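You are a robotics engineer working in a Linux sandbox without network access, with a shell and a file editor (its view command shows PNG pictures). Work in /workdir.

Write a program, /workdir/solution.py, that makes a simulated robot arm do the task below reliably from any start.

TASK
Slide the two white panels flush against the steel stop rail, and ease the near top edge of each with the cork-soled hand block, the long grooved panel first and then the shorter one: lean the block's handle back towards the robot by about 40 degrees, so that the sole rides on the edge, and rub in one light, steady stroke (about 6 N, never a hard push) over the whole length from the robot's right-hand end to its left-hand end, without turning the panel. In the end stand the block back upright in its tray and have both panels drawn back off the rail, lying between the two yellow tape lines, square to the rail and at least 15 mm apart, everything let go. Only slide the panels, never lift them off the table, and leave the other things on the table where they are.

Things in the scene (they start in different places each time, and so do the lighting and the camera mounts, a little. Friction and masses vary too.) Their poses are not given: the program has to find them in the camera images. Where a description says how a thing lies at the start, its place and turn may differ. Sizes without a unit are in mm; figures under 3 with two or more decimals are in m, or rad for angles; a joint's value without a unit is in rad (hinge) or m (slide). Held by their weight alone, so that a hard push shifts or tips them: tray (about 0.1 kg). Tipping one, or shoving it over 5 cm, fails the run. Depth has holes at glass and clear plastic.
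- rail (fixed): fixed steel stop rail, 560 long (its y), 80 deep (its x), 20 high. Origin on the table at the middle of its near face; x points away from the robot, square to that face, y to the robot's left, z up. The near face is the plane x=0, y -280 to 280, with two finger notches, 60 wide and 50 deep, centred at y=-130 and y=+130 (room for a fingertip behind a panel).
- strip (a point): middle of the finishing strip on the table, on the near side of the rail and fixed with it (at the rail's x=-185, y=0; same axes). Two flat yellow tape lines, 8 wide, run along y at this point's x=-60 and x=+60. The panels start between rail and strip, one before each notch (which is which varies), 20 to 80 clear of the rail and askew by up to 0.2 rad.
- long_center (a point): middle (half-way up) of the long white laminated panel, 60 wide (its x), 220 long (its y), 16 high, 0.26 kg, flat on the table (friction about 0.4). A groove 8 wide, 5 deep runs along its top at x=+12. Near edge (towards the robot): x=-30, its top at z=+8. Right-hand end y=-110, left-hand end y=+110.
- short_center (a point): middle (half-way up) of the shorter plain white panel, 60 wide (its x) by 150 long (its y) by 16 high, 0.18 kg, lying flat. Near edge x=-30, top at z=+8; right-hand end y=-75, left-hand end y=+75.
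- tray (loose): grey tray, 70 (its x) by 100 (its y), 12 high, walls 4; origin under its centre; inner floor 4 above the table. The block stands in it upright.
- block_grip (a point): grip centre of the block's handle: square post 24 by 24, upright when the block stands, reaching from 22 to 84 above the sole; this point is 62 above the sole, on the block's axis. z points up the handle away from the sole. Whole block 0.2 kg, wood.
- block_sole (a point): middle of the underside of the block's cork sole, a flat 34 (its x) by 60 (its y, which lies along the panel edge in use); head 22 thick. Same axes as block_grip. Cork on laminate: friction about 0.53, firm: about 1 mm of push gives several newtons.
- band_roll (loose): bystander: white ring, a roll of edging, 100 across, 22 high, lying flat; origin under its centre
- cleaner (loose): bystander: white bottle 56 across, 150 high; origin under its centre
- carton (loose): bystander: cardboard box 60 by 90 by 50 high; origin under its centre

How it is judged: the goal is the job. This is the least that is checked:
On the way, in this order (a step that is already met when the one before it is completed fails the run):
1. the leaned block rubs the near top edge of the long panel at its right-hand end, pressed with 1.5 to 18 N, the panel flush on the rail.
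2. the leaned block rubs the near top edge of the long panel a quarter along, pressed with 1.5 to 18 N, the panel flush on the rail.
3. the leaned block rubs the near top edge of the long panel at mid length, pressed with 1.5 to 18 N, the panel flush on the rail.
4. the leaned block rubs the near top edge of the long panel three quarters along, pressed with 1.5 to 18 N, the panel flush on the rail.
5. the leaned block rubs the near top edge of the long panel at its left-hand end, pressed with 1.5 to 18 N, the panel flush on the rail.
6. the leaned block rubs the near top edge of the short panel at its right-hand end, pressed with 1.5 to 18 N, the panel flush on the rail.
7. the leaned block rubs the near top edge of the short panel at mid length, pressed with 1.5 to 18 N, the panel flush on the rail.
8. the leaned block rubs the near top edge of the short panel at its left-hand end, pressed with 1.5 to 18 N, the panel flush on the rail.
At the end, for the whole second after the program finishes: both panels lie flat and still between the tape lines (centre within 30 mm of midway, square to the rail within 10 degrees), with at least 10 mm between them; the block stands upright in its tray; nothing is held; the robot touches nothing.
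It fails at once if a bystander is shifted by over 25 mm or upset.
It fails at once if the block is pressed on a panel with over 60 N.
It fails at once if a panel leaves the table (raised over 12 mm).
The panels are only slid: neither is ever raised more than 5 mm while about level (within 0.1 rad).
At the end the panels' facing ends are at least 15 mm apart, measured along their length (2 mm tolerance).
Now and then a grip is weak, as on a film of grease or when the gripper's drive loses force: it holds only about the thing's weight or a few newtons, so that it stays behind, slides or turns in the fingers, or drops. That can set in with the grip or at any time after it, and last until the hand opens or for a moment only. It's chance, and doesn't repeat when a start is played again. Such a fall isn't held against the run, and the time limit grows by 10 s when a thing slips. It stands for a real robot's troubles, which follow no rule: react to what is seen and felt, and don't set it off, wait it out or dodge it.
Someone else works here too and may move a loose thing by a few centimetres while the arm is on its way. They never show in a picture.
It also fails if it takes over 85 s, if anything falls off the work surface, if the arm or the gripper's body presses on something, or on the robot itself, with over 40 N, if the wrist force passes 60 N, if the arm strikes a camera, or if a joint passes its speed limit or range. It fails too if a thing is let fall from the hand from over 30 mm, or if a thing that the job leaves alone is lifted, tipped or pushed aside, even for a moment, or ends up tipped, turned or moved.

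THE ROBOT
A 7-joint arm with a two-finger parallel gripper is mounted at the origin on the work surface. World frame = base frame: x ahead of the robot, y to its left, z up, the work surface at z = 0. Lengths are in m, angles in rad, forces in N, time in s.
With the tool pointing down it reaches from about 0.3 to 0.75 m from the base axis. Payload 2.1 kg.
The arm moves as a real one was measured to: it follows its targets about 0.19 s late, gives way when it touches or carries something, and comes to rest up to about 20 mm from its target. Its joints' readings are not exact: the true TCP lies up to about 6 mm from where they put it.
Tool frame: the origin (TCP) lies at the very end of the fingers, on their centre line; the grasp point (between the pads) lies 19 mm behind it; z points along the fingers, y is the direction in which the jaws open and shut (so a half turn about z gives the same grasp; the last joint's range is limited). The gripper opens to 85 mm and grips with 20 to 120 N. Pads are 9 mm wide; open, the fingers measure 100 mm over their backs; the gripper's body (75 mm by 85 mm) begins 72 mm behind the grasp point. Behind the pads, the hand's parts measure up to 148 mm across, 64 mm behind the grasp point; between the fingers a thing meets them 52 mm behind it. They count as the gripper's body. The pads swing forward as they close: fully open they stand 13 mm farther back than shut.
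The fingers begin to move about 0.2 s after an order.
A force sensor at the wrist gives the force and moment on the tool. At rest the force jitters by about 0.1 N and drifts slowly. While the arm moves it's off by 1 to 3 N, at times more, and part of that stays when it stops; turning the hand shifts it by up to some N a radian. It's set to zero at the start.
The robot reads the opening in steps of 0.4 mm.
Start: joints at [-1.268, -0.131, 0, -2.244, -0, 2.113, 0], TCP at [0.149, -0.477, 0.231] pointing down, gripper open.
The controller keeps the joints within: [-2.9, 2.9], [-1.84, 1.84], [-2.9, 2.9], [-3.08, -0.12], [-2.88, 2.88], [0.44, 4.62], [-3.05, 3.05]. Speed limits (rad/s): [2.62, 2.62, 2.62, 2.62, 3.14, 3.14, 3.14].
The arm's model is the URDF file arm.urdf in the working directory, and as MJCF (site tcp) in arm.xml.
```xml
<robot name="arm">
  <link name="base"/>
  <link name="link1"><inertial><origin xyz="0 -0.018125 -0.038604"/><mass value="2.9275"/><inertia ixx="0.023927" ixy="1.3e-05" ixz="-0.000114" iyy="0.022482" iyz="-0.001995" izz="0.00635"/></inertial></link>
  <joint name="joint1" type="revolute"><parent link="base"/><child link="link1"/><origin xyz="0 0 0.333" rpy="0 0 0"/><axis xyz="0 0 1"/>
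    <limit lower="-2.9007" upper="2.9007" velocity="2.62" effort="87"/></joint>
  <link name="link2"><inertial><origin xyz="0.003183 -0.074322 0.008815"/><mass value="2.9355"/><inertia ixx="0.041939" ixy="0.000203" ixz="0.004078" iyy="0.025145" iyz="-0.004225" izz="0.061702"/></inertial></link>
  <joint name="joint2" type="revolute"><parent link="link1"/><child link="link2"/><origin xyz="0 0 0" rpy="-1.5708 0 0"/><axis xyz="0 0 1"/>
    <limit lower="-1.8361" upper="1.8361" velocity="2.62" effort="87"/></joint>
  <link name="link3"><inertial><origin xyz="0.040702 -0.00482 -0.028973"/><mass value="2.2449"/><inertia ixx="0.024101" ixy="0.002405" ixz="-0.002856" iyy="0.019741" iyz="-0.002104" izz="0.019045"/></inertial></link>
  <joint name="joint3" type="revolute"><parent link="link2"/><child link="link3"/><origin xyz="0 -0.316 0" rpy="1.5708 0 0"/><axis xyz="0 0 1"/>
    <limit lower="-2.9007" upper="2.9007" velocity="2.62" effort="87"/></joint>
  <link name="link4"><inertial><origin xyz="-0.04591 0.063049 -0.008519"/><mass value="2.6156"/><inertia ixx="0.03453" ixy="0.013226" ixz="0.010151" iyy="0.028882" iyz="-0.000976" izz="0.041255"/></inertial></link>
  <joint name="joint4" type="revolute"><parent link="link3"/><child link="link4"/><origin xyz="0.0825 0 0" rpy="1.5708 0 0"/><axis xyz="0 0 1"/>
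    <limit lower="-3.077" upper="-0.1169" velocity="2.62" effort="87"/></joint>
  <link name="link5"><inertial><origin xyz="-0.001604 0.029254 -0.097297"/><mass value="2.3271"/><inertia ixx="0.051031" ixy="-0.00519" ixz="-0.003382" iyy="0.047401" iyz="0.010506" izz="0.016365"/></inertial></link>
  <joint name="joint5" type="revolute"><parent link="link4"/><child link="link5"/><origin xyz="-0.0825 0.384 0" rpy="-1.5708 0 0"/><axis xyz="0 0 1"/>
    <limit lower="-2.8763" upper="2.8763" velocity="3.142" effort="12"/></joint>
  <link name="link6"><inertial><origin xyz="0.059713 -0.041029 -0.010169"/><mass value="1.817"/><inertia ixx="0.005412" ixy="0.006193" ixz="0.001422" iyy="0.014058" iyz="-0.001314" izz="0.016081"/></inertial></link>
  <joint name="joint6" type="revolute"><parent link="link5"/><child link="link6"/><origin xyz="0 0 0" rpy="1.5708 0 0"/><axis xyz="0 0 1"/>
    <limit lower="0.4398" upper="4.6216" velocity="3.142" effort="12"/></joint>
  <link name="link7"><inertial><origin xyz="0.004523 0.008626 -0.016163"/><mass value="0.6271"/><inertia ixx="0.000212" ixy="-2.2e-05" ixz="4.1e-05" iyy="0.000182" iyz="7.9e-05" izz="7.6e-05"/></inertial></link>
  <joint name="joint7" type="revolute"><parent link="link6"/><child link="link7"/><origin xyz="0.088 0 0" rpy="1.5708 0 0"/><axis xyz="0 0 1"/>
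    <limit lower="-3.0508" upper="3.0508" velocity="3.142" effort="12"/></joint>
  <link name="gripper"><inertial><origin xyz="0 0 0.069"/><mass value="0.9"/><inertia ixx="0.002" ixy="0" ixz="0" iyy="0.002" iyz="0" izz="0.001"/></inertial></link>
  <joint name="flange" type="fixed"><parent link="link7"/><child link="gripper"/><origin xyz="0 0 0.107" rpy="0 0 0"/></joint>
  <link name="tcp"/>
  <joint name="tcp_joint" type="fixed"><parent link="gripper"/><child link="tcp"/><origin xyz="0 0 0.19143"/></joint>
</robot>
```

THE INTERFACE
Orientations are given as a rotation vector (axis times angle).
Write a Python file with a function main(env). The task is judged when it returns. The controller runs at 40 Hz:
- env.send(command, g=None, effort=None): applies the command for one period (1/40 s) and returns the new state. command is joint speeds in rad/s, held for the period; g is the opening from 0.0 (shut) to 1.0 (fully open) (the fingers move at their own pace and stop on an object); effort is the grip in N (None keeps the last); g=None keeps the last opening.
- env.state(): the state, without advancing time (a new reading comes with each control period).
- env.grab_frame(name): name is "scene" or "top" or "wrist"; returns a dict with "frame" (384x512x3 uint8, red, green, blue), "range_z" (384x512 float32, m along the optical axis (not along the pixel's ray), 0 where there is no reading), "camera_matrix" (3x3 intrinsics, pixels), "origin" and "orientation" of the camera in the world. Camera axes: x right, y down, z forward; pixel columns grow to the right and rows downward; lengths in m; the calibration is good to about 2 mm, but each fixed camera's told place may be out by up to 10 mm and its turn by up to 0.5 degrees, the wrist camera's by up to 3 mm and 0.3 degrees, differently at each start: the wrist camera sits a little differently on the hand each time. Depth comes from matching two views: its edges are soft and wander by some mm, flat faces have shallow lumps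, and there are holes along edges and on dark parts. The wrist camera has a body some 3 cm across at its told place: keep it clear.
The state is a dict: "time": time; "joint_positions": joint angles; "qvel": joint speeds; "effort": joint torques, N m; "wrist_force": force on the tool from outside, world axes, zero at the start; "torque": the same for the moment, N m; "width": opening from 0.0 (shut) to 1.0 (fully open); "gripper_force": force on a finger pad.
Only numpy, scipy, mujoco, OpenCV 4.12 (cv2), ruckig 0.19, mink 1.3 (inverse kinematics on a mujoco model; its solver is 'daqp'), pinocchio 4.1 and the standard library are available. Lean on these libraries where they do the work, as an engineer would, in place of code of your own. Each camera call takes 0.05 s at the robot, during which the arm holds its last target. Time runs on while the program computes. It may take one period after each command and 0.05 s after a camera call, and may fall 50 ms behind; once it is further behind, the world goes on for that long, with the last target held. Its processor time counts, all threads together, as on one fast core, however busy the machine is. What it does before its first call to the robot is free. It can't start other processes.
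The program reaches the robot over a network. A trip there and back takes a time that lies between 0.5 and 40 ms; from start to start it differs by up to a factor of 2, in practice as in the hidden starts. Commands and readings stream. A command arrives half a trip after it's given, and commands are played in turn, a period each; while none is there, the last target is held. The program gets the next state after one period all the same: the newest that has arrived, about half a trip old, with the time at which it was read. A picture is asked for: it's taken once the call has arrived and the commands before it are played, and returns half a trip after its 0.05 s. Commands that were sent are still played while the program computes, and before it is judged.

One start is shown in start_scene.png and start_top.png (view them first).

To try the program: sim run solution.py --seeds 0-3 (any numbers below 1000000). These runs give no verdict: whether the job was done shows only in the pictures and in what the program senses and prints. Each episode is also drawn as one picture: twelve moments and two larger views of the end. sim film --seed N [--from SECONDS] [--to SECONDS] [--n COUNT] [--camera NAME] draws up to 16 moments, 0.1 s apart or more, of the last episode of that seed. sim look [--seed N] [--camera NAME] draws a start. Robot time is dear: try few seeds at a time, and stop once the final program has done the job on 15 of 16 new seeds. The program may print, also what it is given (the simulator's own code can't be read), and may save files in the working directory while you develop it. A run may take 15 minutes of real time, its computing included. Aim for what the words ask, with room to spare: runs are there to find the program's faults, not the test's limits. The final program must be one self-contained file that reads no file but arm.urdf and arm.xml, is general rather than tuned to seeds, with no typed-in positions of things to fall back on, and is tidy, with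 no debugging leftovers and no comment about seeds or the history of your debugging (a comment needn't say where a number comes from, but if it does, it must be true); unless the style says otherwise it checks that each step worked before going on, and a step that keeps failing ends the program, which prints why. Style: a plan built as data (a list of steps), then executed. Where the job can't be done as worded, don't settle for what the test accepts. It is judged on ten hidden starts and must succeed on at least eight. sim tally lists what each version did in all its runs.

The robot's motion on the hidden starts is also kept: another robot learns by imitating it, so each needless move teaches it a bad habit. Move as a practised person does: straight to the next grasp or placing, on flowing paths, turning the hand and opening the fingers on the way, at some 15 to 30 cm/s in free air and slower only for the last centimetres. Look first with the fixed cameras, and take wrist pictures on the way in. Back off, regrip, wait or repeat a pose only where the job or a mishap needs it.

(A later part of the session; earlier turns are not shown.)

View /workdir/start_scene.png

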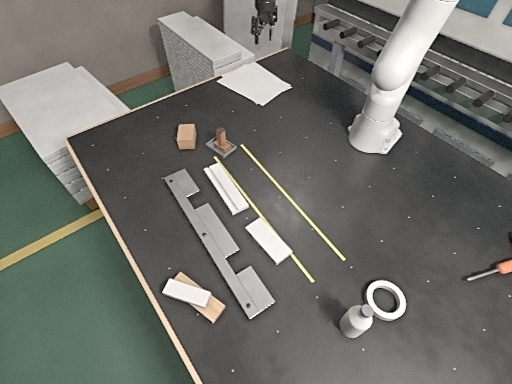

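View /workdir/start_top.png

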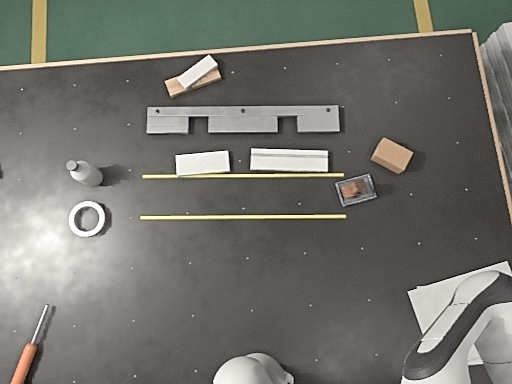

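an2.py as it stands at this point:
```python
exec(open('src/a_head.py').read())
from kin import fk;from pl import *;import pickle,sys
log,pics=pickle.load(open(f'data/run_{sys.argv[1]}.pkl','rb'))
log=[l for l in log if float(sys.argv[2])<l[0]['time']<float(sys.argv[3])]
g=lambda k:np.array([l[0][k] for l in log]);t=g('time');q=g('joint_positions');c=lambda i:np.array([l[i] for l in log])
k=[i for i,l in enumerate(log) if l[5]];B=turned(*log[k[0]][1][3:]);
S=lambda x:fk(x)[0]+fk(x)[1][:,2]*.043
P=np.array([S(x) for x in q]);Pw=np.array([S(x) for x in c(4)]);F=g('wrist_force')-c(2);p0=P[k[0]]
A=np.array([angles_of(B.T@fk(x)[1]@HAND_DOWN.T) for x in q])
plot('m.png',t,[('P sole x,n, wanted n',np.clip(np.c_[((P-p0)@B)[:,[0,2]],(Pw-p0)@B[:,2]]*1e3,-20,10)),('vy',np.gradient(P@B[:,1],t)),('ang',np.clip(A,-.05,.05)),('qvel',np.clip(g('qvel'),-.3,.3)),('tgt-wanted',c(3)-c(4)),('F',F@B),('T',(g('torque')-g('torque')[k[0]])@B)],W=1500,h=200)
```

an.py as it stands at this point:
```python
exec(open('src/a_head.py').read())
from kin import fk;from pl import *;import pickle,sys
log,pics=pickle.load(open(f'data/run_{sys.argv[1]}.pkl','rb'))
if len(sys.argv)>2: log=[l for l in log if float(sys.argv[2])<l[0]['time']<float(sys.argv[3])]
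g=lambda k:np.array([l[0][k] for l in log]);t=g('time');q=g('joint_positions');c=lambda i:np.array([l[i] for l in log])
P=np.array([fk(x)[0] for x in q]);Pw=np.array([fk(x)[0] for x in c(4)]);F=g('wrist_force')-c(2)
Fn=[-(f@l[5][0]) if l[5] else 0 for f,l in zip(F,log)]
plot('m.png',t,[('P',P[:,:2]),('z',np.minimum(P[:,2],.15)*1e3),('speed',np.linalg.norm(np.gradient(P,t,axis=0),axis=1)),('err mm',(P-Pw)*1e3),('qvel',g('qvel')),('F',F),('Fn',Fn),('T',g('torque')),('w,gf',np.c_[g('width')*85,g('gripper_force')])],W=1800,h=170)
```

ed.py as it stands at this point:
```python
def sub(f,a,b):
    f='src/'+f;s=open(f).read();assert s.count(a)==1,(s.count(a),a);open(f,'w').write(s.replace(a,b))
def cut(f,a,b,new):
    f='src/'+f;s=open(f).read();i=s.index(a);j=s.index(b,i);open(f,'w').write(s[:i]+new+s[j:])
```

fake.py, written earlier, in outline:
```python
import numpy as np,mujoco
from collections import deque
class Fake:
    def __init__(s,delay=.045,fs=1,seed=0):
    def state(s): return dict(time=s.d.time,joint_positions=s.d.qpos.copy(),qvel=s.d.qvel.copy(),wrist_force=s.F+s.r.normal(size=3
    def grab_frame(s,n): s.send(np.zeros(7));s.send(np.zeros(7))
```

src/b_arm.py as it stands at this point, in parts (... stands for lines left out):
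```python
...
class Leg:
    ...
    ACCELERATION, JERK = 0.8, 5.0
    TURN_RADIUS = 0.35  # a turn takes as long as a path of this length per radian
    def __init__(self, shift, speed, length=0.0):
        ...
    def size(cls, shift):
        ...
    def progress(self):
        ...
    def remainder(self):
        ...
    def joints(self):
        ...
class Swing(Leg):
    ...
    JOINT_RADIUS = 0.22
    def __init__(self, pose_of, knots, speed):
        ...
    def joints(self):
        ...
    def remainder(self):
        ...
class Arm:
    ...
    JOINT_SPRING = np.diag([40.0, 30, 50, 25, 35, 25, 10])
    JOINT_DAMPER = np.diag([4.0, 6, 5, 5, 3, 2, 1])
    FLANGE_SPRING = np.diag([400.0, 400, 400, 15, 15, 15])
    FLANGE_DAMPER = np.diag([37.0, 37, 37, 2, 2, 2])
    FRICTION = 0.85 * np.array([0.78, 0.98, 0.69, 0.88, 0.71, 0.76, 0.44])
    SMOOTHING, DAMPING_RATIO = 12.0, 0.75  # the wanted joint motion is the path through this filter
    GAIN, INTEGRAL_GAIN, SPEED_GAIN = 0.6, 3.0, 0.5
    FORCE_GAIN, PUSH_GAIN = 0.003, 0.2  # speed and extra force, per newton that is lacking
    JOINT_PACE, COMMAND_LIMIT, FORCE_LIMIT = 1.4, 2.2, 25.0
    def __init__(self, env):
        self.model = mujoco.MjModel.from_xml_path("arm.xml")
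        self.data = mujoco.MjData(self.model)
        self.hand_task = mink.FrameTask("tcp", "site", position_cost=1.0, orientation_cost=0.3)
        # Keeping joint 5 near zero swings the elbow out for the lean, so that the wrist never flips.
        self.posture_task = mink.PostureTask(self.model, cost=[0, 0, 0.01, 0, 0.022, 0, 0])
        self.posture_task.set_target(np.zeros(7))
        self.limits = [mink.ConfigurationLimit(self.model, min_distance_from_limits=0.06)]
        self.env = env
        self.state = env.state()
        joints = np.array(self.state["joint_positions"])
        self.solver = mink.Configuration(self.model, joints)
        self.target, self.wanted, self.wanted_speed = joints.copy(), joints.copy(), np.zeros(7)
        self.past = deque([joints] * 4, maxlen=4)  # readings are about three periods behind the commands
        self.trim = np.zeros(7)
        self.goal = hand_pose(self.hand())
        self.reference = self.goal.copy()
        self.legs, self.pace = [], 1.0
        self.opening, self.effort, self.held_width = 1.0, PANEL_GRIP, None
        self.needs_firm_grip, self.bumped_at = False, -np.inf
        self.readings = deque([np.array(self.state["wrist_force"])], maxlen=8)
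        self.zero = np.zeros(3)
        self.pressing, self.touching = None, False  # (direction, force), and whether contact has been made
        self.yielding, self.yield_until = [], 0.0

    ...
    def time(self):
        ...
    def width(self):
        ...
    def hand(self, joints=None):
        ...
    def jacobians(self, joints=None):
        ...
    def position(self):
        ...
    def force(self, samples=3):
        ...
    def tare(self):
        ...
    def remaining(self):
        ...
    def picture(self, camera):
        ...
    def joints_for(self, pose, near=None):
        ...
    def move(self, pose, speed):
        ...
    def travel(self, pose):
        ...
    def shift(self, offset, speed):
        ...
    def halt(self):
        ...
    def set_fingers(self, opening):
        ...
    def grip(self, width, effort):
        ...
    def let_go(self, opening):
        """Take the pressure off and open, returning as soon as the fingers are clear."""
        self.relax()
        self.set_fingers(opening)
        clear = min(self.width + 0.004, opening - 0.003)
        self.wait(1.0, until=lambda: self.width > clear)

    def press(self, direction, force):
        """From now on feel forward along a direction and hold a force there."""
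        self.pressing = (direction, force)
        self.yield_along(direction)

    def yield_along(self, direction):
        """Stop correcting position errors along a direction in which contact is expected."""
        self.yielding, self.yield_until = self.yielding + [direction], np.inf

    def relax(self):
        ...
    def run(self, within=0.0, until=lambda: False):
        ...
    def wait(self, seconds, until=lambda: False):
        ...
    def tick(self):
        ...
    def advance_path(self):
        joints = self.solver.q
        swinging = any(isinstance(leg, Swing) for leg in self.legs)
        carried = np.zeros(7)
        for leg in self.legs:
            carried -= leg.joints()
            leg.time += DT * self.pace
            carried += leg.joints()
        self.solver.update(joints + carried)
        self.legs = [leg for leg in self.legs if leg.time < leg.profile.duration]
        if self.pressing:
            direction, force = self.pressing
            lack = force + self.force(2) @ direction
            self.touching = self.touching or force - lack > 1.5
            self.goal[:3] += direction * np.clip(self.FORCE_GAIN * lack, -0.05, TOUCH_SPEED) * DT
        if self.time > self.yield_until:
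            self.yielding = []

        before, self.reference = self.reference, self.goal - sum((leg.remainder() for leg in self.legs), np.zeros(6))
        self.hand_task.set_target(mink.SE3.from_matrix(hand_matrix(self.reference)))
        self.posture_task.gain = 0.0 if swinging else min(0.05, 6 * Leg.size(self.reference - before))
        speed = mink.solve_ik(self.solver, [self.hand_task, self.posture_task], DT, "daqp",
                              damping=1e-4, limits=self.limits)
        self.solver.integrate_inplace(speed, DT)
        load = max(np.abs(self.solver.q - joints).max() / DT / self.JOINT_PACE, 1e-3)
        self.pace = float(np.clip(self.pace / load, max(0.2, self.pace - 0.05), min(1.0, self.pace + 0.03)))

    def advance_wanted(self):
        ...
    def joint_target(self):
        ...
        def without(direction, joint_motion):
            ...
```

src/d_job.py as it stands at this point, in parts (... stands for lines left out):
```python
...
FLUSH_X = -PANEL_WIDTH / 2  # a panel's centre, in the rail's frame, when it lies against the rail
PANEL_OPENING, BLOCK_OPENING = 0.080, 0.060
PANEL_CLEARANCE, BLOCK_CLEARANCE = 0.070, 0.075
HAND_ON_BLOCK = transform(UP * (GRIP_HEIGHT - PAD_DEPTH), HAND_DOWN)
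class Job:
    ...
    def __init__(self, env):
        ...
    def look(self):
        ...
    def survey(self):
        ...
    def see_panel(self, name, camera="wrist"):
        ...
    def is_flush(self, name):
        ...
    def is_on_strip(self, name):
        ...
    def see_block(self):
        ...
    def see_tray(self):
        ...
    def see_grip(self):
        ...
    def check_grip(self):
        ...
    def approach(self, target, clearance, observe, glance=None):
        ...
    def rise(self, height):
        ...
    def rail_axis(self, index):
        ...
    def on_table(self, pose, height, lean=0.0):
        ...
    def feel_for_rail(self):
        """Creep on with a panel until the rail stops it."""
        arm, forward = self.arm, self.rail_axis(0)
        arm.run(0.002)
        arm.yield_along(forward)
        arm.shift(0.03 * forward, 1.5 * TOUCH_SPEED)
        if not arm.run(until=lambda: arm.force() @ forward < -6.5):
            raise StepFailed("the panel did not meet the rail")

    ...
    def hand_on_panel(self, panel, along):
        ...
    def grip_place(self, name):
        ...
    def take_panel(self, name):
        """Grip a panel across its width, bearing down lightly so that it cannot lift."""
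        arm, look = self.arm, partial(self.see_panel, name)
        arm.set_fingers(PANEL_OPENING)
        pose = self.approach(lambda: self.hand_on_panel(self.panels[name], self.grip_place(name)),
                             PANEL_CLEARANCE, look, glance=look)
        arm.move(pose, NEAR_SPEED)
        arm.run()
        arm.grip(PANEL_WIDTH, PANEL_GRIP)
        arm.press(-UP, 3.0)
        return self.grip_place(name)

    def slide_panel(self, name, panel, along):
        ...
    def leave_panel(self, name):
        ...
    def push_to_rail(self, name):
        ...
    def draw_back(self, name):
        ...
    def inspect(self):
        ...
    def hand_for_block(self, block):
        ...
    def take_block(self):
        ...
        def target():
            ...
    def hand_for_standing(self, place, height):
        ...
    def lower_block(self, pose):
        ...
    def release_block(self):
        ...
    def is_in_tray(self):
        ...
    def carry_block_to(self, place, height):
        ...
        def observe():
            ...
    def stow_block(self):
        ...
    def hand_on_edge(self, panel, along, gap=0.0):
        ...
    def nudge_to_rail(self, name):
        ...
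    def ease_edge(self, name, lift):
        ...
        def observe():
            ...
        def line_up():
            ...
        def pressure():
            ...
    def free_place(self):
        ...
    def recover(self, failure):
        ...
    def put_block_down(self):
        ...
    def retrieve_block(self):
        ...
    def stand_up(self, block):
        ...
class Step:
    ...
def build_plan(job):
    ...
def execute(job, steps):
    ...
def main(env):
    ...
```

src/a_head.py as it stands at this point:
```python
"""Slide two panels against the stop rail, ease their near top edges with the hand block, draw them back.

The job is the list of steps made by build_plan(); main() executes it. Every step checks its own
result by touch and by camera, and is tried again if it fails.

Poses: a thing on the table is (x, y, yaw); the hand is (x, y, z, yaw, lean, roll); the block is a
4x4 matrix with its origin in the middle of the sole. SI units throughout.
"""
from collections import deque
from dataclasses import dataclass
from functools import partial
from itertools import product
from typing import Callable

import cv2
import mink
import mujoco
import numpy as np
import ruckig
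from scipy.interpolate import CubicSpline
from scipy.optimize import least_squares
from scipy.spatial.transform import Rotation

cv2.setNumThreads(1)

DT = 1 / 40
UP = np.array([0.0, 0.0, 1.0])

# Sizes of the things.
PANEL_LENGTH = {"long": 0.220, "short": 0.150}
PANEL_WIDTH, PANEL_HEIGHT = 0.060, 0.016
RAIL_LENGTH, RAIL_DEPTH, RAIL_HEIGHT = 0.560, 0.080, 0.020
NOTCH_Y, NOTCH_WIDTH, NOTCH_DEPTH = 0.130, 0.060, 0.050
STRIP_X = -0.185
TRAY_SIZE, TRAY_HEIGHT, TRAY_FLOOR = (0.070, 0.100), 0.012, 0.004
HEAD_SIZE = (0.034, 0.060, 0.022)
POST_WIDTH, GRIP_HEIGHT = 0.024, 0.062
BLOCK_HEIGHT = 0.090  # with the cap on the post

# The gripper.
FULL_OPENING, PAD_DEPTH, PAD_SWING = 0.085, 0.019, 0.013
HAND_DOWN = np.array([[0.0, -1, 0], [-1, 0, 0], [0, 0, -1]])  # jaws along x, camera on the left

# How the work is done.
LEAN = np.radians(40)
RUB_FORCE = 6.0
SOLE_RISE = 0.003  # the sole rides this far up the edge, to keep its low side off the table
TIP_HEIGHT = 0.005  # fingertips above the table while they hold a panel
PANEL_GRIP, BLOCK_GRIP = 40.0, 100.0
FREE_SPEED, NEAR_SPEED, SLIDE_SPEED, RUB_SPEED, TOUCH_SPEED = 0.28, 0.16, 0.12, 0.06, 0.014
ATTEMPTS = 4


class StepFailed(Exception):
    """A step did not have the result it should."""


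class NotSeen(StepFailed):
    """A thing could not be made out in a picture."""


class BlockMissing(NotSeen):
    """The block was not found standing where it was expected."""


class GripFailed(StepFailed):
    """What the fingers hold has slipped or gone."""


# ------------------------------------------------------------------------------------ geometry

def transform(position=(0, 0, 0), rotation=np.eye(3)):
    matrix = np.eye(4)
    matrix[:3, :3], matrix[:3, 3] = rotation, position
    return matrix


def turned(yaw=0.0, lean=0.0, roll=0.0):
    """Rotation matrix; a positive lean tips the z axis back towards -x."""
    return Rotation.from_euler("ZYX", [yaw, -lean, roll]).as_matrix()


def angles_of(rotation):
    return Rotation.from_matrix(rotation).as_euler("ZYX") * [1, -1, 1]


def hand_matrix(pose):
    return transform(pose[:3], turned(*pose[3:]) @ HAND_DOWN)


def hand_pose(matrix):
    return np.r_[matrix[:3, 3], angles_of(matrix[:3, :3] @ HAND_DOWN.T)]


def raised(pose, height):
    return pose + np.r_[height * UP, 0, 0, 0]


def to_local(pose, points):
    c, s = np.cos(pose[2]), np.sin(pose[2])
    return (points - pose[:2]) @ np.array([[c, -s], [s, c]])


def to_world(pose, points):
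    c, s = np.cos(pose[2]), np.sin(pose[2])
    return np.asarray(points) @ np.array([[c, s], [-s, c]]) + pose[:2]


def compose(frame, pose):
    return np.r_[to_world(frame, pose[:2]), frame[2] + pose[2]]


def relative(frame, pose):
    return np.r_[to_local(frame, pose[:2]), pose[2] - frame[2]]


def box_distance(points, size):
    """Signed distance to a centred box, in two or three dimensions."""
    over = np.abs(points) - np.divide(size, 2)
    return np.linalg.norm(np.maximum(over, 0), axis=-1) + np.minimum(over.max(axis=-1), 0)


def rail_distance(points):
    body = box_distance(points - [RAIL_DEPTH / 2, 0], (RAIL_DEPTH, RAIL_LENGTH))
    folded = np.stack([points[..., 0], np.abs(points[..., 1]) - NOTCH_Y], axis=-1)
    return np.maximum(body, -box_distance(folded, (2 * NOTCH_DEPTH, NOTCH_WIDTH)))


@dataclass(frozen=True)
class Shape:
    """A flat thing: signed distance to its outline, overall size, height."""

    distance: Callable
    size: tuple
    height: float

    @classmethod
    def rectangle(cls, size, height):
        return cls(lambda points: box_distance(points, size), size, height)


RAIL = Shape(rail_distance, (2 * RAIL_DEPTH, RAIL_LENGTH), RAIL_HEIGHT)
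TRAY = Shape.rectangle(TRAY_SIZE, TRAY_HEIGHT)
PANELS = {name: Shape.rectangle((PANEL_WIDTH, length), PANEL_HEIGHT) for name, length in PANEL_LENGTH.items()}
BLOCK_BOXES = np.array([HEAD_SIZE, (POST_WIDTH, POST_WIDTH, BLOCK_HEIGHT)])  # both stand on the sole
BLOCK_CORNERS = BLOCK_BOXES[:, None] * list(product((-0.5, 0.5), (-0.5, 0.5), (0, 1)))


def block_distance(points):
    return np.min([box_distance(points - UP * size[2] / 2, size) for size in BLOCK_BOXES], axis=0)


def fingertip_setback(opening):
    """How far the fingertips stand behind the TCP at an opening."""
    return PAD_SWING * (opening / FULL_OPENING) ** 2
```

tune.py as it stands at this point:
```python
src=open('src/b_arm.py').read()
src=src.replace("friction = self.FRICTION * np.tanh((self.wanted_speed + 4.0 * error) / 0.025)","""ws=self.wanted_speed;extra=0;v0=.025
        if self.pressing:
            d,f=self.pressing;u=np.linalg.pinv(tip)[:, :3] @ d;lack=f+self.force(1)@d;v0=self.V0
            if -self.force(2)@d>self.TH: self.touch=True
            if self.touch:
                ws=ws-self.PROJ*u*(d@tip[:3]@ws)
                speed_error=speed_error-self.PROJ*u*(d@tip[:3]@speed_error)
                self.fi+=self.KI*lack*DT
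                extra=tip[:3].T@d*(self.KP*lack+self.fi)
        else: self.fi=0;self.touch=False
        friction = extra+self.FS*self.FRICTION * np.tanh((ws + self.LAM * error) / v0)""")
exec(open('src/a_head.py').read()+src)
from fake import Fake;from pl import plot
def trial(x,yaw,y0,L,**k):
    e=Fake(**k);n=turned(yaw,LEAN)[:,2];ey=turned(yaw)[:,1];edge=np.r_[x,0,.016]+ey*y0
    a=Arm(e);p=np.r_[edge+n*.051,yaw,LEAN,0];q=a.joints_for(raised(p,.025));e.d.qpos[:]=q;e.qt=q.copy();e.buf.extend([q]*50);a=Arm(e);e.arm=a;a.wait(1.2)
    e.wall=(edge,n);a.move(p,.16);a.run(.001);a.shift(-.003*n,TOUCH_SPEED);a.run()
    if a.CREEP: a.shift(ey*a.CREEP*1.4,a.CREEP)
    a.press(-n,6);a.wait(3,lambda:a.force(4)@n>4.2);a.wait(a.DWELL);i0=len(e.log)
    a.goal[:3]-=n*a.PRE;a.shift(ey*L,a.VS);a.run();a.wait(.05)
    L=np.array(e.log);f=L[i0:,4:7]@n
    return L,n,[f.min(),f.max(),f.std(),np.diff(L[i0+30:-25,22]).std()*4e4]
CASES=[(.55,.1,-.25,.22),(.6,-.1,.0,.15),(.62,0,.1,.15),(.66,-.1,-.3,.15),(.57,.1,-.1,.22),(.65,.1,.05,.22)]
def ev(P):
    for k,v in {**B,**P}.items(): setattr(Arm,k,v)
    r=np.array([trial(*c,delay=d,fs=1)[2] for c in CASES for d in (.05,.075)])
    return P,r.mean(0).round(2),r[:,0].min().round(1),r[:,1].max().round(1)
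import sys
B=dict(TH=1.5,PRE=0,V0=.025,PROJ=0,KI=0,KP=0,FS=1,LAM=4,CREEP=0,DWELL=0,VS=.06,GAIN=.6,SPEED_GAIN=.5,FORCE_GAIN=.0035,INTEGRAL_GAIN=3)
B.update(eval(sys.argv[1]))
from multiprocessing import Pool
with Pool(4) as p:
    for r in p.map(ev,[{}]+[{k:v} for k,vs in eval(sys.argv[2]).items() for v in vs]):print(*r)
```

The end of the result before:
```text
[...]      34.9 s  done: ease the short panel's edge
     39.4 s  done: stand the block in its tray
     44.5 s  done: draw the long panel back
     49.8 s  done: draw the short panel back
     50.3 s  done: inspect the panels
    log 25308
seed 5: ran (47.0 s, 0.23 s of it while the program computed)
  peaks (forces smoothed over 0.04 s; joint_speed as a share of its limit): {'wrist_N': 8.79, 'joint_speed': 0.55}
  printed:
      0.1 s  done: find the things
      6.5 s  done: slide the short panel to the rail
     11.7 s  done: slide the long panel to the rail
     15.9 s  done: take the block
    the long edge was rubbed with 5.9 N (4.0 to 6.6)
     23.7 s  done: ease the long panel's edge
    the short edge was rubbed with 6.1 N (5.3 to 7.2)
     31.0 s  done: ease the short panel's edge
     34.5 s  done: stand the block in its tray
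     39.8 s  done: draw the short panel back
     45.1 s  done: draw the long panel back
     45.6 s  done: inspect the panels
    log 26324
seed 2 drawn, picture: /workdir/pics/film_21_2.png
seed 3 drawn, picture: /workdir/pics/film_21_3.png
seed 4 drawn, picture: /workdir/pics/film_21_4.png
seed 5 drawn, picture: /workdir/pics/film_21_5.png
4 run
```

```bash
cd /workdir; python an2.py 25308 30 35; cp m.png m2.png; python an.py 27871; cat data/notes_25308.txt | sed -n 8,30p
```

View /workdir/m.png

View /workdir/m2.png

View /workdir/pics/film_21_4.png

```text
13.22 find_standing_block (array([ 456.729, -442.526,   -0.368,    0.335,   -0.008,    0.003]), [0.97, 0.98]) ms 21
13.47 tray [ 0.4502 -0.4361  0.2769] ms 16
15.37 grip False [-0.005 -0.28   0.346 -0.    -0.    -0.007] 0.9593220338983051 ms 11
16.62 panel scene long [-0.0324 -0.1299 -0.0013] rail [ 0.6124 -0.0833 -0.105 ] plane [-0.0082 -0.0004 -0.0007] ms 29
16.84 panel wrist long [-0.0314 -0.1299 -0.0057] rail [ 0.6162 -0.0798 -0.1041] plane [-0.0054  0.0037 -0.0018] ms 32
16.84 grip False [-0.216 -0.276  0.456  0.    -0.    -0.007] 0.9571428571428572 ms 10
16.92 grip False [-0.407 -0.378  0.739 -0.    -0.    -0.007] 0.9536423841059603 ms 7
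18.09 grip True [ 0.582  1.751 -6.651  0.    -0.     0.014] 0.9233333333333333 ms 11
18.09 tray [ 0.4501 -0.434   0.2769] ms 11
19.94 find_standing_block (array([ 450.079, -434.804,   -0.135,    0.293,   -0.008,    0.002]), [0.95, 0.96]) ms 21
21.67 grip False [-0.365 -0.21   0.026 -0.    -0.    -0.001] 0.9661016949152542 ms 7
22.89 panel scene long [-0.032  -0.1303  0.0074] rail [ 0.6162 -0.0798 -0.1041] plane [-0.0083 -0.0003 -0.0007] ms 27
23.12 panel wrist long [-0.0315 -0.1303 -0.0059] rail [ 0.6161 -0.0799 -0.1035] plane [-0.0058  0.0039 -0.0016] ms 26
23.12 grip False [-0.465 -0.539  0.134  0.    -0.    -0.005] 0.9423728813559322 ms 8
28.88 panel scene long [-0.0317 -0.129   0.0048] rail [ 0.6161 -0.0799 -0.1035] plane [-0.0058  0.0039 -0.0016] ms 33
29.27 grip False [-0.708  0.372  0.072 -0.    -0.     0.008] 0.9310344827586207 ms 7
29.32 panel scene short [-0.0313  0.1264  0.0014] rail [ 0.6161 -0.0799 -0.1035] plane [-0.008   0.0012 -0.0016] ms 36
29.98 panel wrist short [-0.0324  0.1281 -0.0047] rail [ 0.6164 -0.0809 -0.1065] plane [-0.0083  0.001  -0.0015] ms 27
29.98 grip False [-0.309  0.332  0.133 -0.    -0.     0.005] 0.8873720136518771 ms 7
34.38 panel scene short [-0.0311  0.1268 -0.0129] rail [ 0.6164 -0.0809 -0.1065] plane [-0.0083  0.001  -0.0015] ms 28
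34.88 grip False [-0.758 -0.689  0.2    0.    -0.    -0.008] 0.9457627118644067 ms 10
37.15 grip False [ 0.136 -0.029  0.045 -0.    -0.     0.003] 0.9379562043795621 ms 7
37.15 tray [ 0.4501 -0.434   0.2769] ms 12
```

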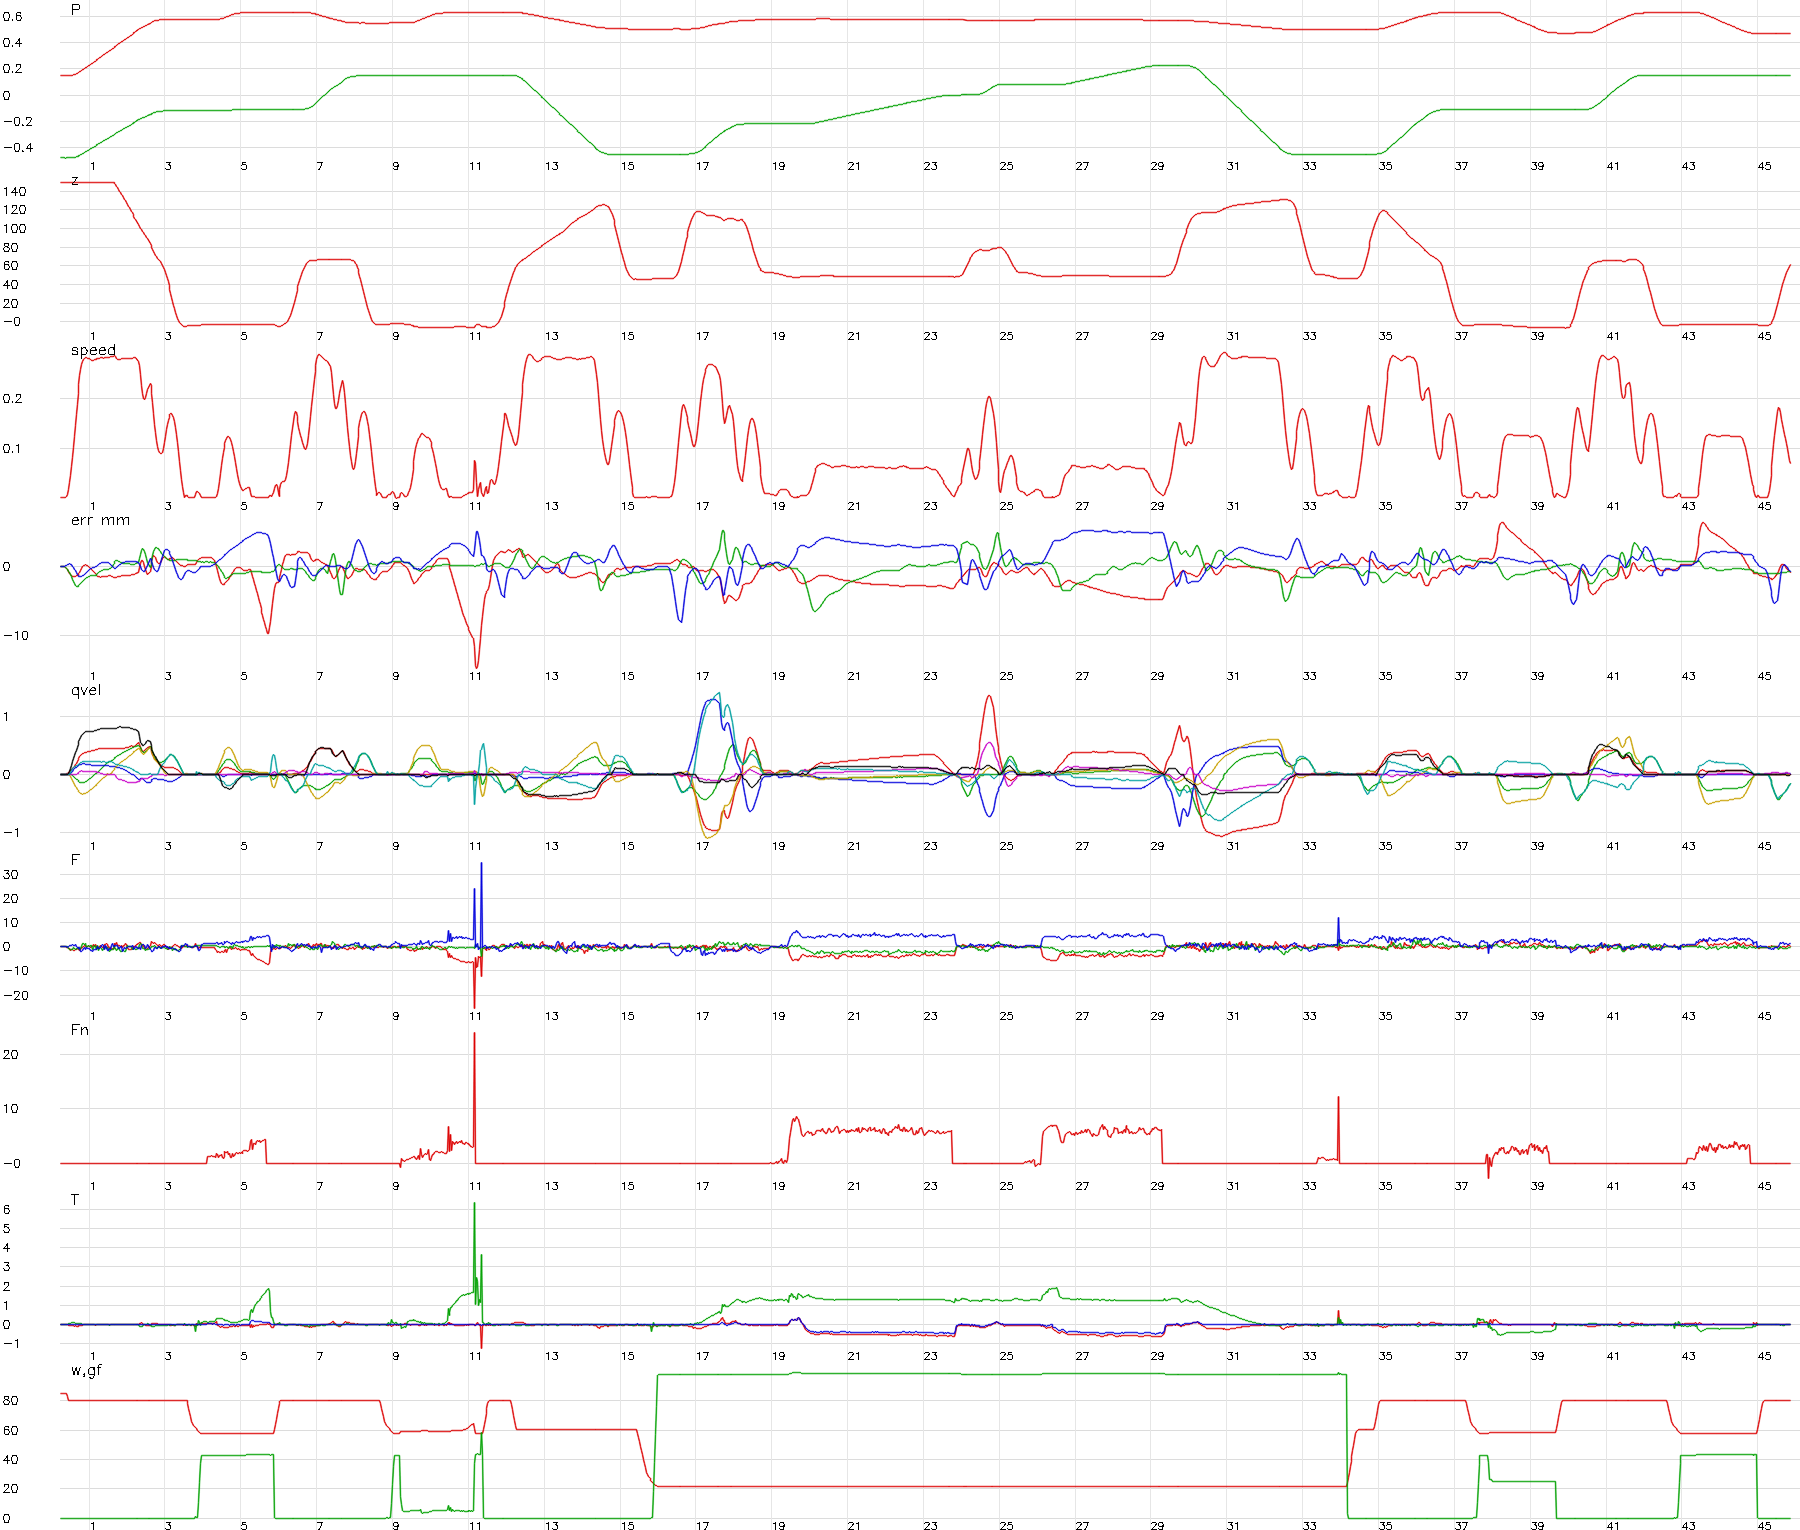

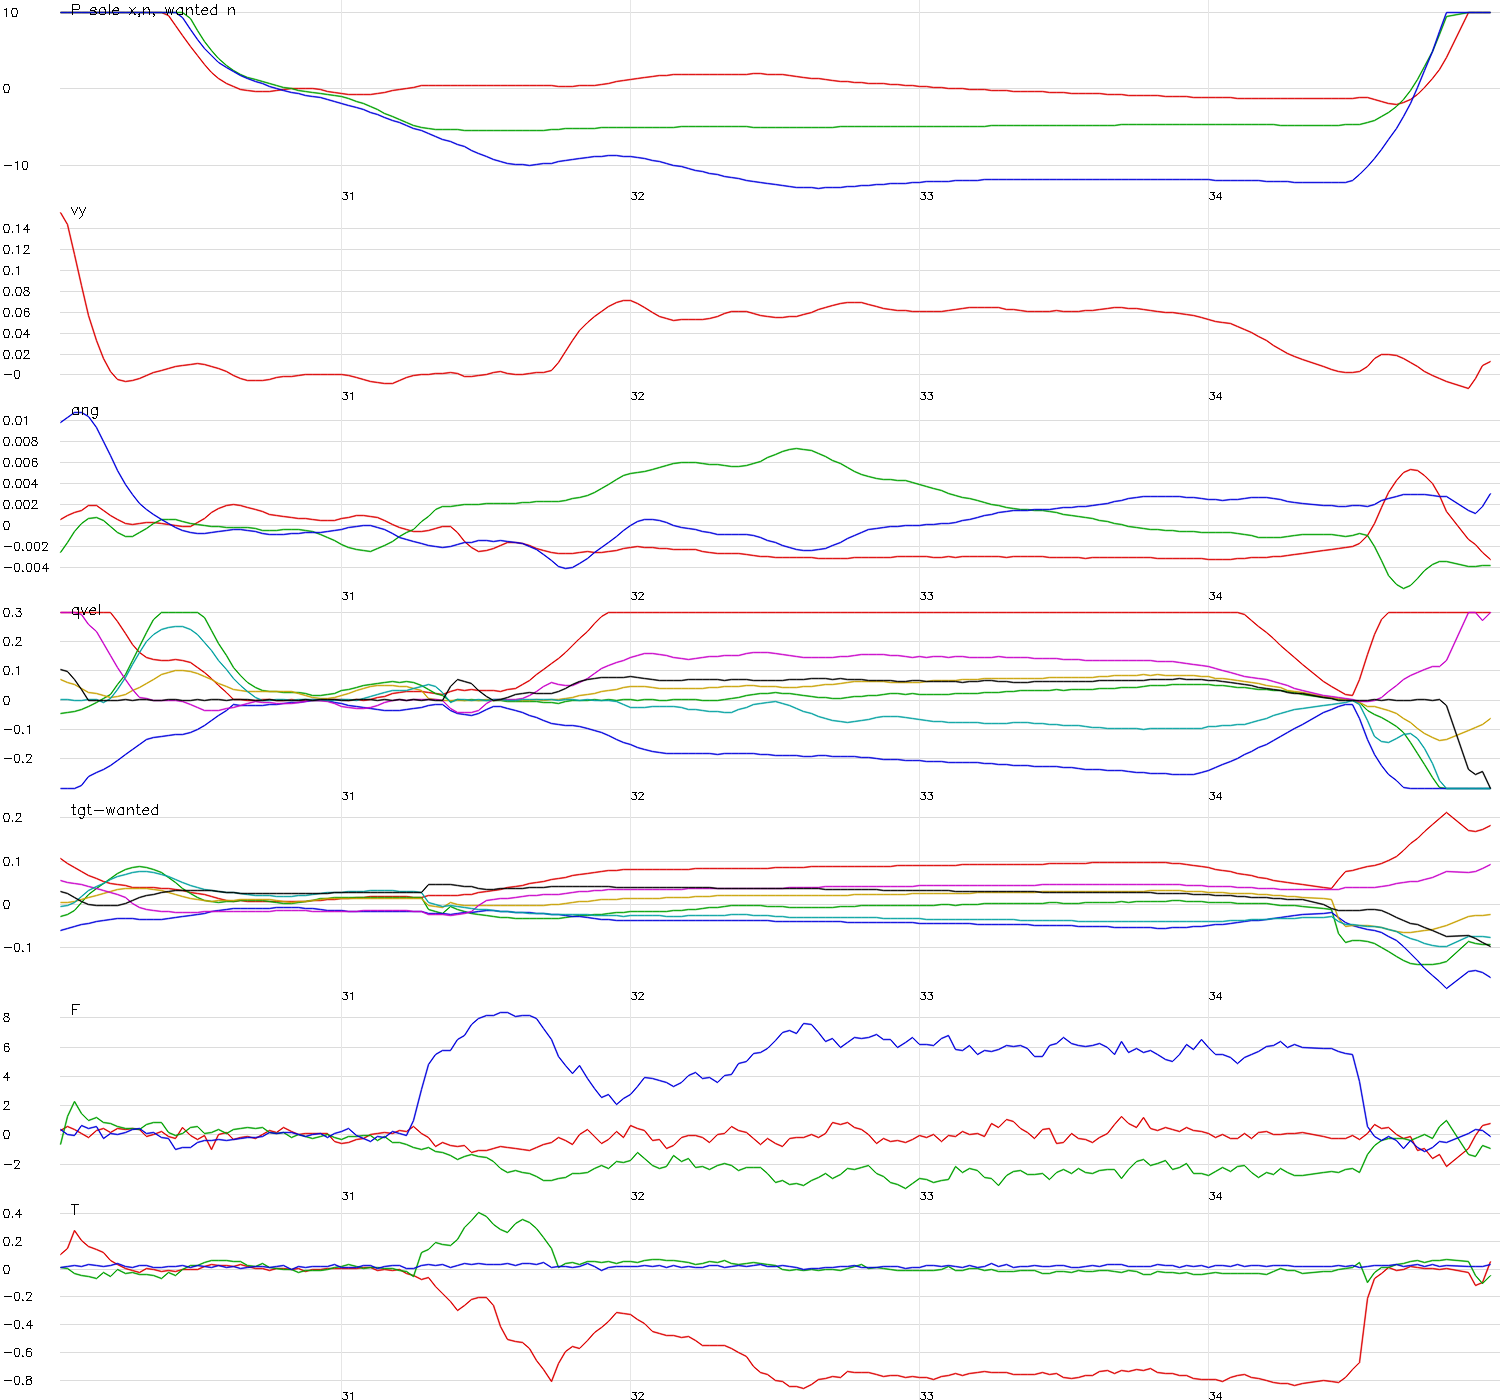

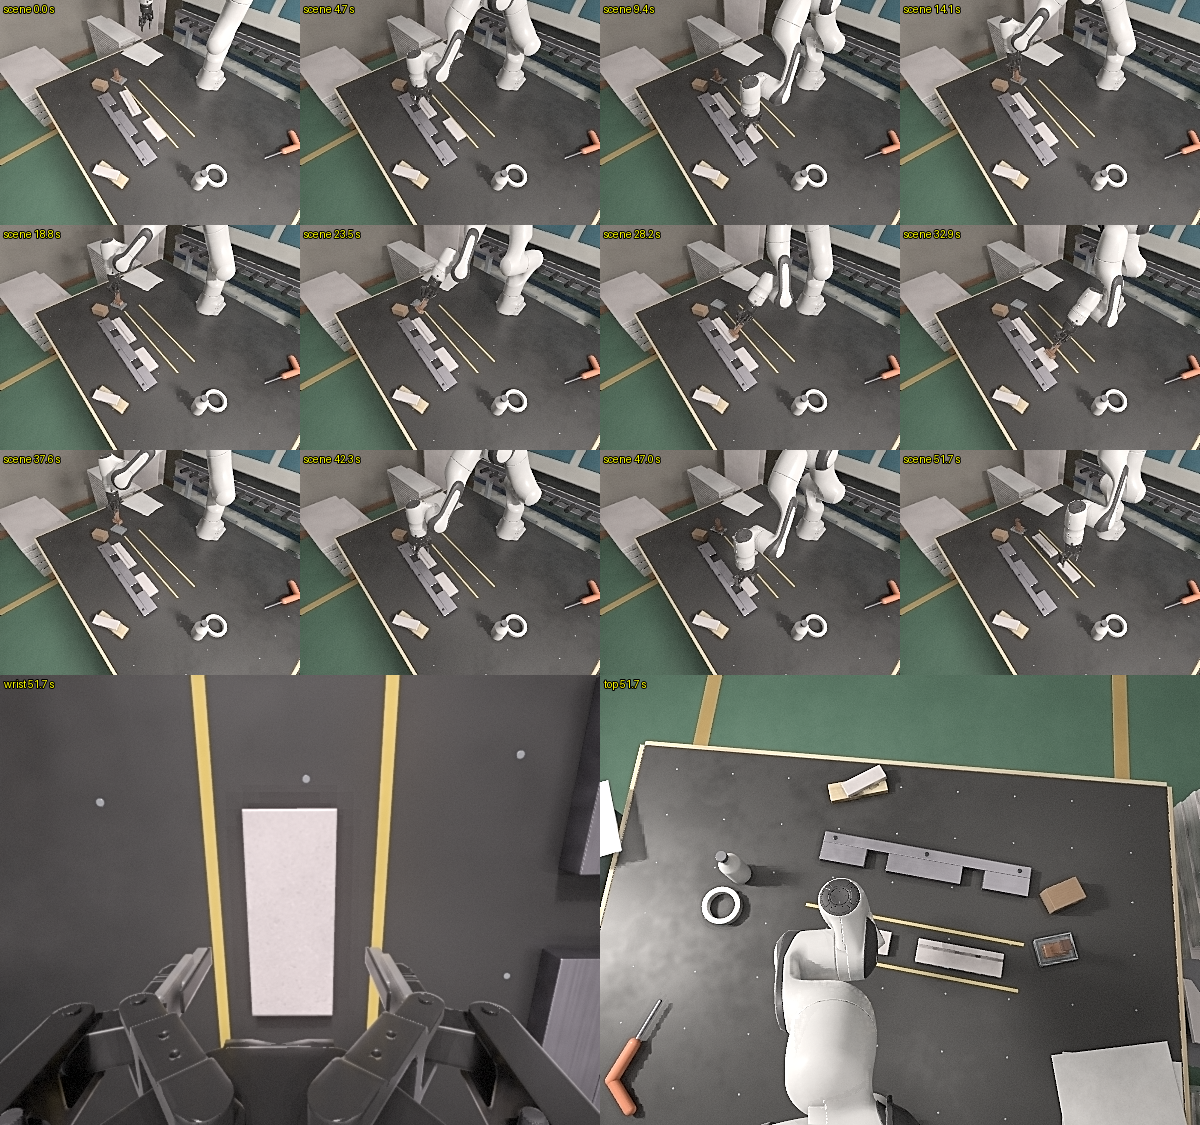

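```bash
cd /workdir; export OMP_NUM_THREADS=1 OPENBLAS_NUM_THREADS=1
python - <<'E'
from ed import *
sub('b_arm.py','''    def press(self, direction, force):
        """From now on feel forward along a direction and hold a force there."""
        self.pressing = (direction, force)
        self.yield_along(direction)
''','''    def press(self, direction, force, reach=0.04):
        """From now on feel forward along a direction, no farther than a reach, and hold a force there."""
        if not self.pressing:
            self.yield_along(direction)
        self.pressing, self.reach = (direction, force), reach
''')
sub('b_arm.py',"            self.goal[:3] += direction * np.clip(self.FORCE_GAIN * lack, -0.05, TOUCH_SPEED) * DT\n","""            advance = min(np.clip(self.FORCE_GAIN * lack, -0.05, TOUCH_SPEED) * DT, self.reach)
            self.goal[:3] += advance * direction
            self.reach -= advance
""")
sub('b_arm.py',"        self.pressing, self.touching = None, False  # (direction, force), and whether contact has been made\n","        self.pressing = None  # (direction, force)\n        self.touching, self.reach = False, 0.0\n")
sub('d_job.py',"arm.press(-UP, 3.0)","arm.press(-UP, 2.5, reach=0.0035)")
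sub('a_head.py',"TIP_HEIGHT = 0.005","TIP_HEIGHT = 0.006");sub('a_head.py',"40.0, 100.0","30.0, 100.0")
sub('d_job.py','''        if not arm.run(until=lambda: arm.force() @ forward < -6.5):''','''        # In a weak grip the rail prises the fingers open before the force builds up.
        if not arm.run(until=lambda: arm.force() @ forward < -6.0 or arm.width > PANEL_WIDTH + 0.0003):''')
E
cat > tune.py <<'E'
exec(open('src/a_head.py').read()+open('src/b_arm.py').read())
from fake import Fake
def trial(x,yaw,y0,L,**k):
    e=Fake(**k);n=turned(yaw,LEAN)[:,2];ey=turned(yaw)[:,1];edge=np.r_[x,0,.016]+ey*y0
    a=Arm(e);p=np.r_[edge+n*.051,yaw,LEAN,0];q=a.joints_for(raised(p,.025));e.d.qpos[:]=q;e.qt=q.copy();e.buf.extend([q]*50);a=Arm(e);e.arm=a;a.wait(1.2)
    e.wall=(edge,n);a.move(p,.16);a.run(.001);a.shift(-.003*n,TOUCH_SPEED);a.run()
    a.press(-n,6);a.wait(3,lambda:a.force(4)@n>4.2);i0=len(e.log)
    a.goal[:3]+=-n*a.PRE+ey*a.LEAD;a.press(-n,6+a.EX);a.shift(ey*L,.06);a.wait(a.T);a.press(-n,6);a.run();a.wait(.05)
    L=np.array(e.log);f=L[i0:,4:7]@n
    return L,n,[f.min(),f.max(),f.std()]
CASES=[(.55,.1,-.25,.22),(.6,-.1,.0,.15),(.555,-.1,-.03,.15),(.62,0,.1,.15),(.66,-.1,-.3,.15),(.57,.1,-.1,.22),(.65,.1,.05,.22),(.58,0,.05,.15)]
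def ev(P):
    for k,v in P.items(): setattr(Arm,k,v)
    r=np.array([trial(*c,delay=d,fs=f)[2] for c in CASES for d,f in ((.05,1),(.07,1),(.06,1.08))])
    return P,r.mean(0).round(2),r[:,0].min().round(1),r[:,1].max().round(1)
from multiprocessing import Pool
with Pool(4) as p:
    for r in p.map(ev,[dict(PRE=a,EX=b,T=c,LEAD=d) for a,b,c in ((.002,0,.5),(0,1.5,.6),(0,2.5,.5),(.001,1.5,.6),(.002,1.5,.6),(.001,1,.8)) for d in (0,.003)]):print(*r)
E
python tune.py
```

```text
{'PRE': 0.002, 'EX': 0, 'T': 0.5, 'LEAD': 0} [4.14 6.8  0.42] 2.9 8.3
{'PRE': 0.002, 'EX': 0, 'T': 0.5, 'LEAD': 0.003} [3.94 6.91 0.46] 3.0 8.5
{'PRE': 0, 'EX': 1.5, 'T': 0.6, 'LEAD': 0} [4.61 6.69 0.35] 3.2 7.4
{'PRE': 0, 'EX': 1.5, 'T': 0.6, 'LEAD': 0.003} [3.86 6.79 0.46] 2.9 7.2
{'PRE': 0, 'EX': 2.5, 'T': 0.5, 'LEAD': 0} [4.95 7.29 0.4 ] 3.6 8.4
{'PRE': 0, 'EX': 2.5, 'T': 0.5, 'LEAD': 0.003} [4.38 7.25 0.45] 3.4 8.0
{'PRE': 0.001, 'EX': 1.5, 'T': 0.6, 'LEAD': 0} [4.94 7.1  0.36] 3.5 8.3
{'PRE': 0.001, 'EX': 1.5, 'T': 0.6, 'LEAD': 0.003} [4.7  7.03 0.4 ] 3.4 7.7
{'PRE': 0.002, 'EX': 1.5, 'T': 0.6, 'LEAD': 0} [5.1  7.79 0.44] 3.7 9.4
{'PRE': 0.002, 'EX': 1.5, 'T': 0.6, 'LEAD': 0.003} [4.72 7.82 0.49] 3.7 9.6
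{'PRE': 0.001, 'EX': 1, 'T': 0.8, 'LEAD': 0} [4.72 6.94 0.38] 3.5 7.8
{'PRE': 0.001, 'EX': 1, 'T': 0.8, 'LEAD': 0.003} [4.45 6.93 0.43] 3.6 7.4
```

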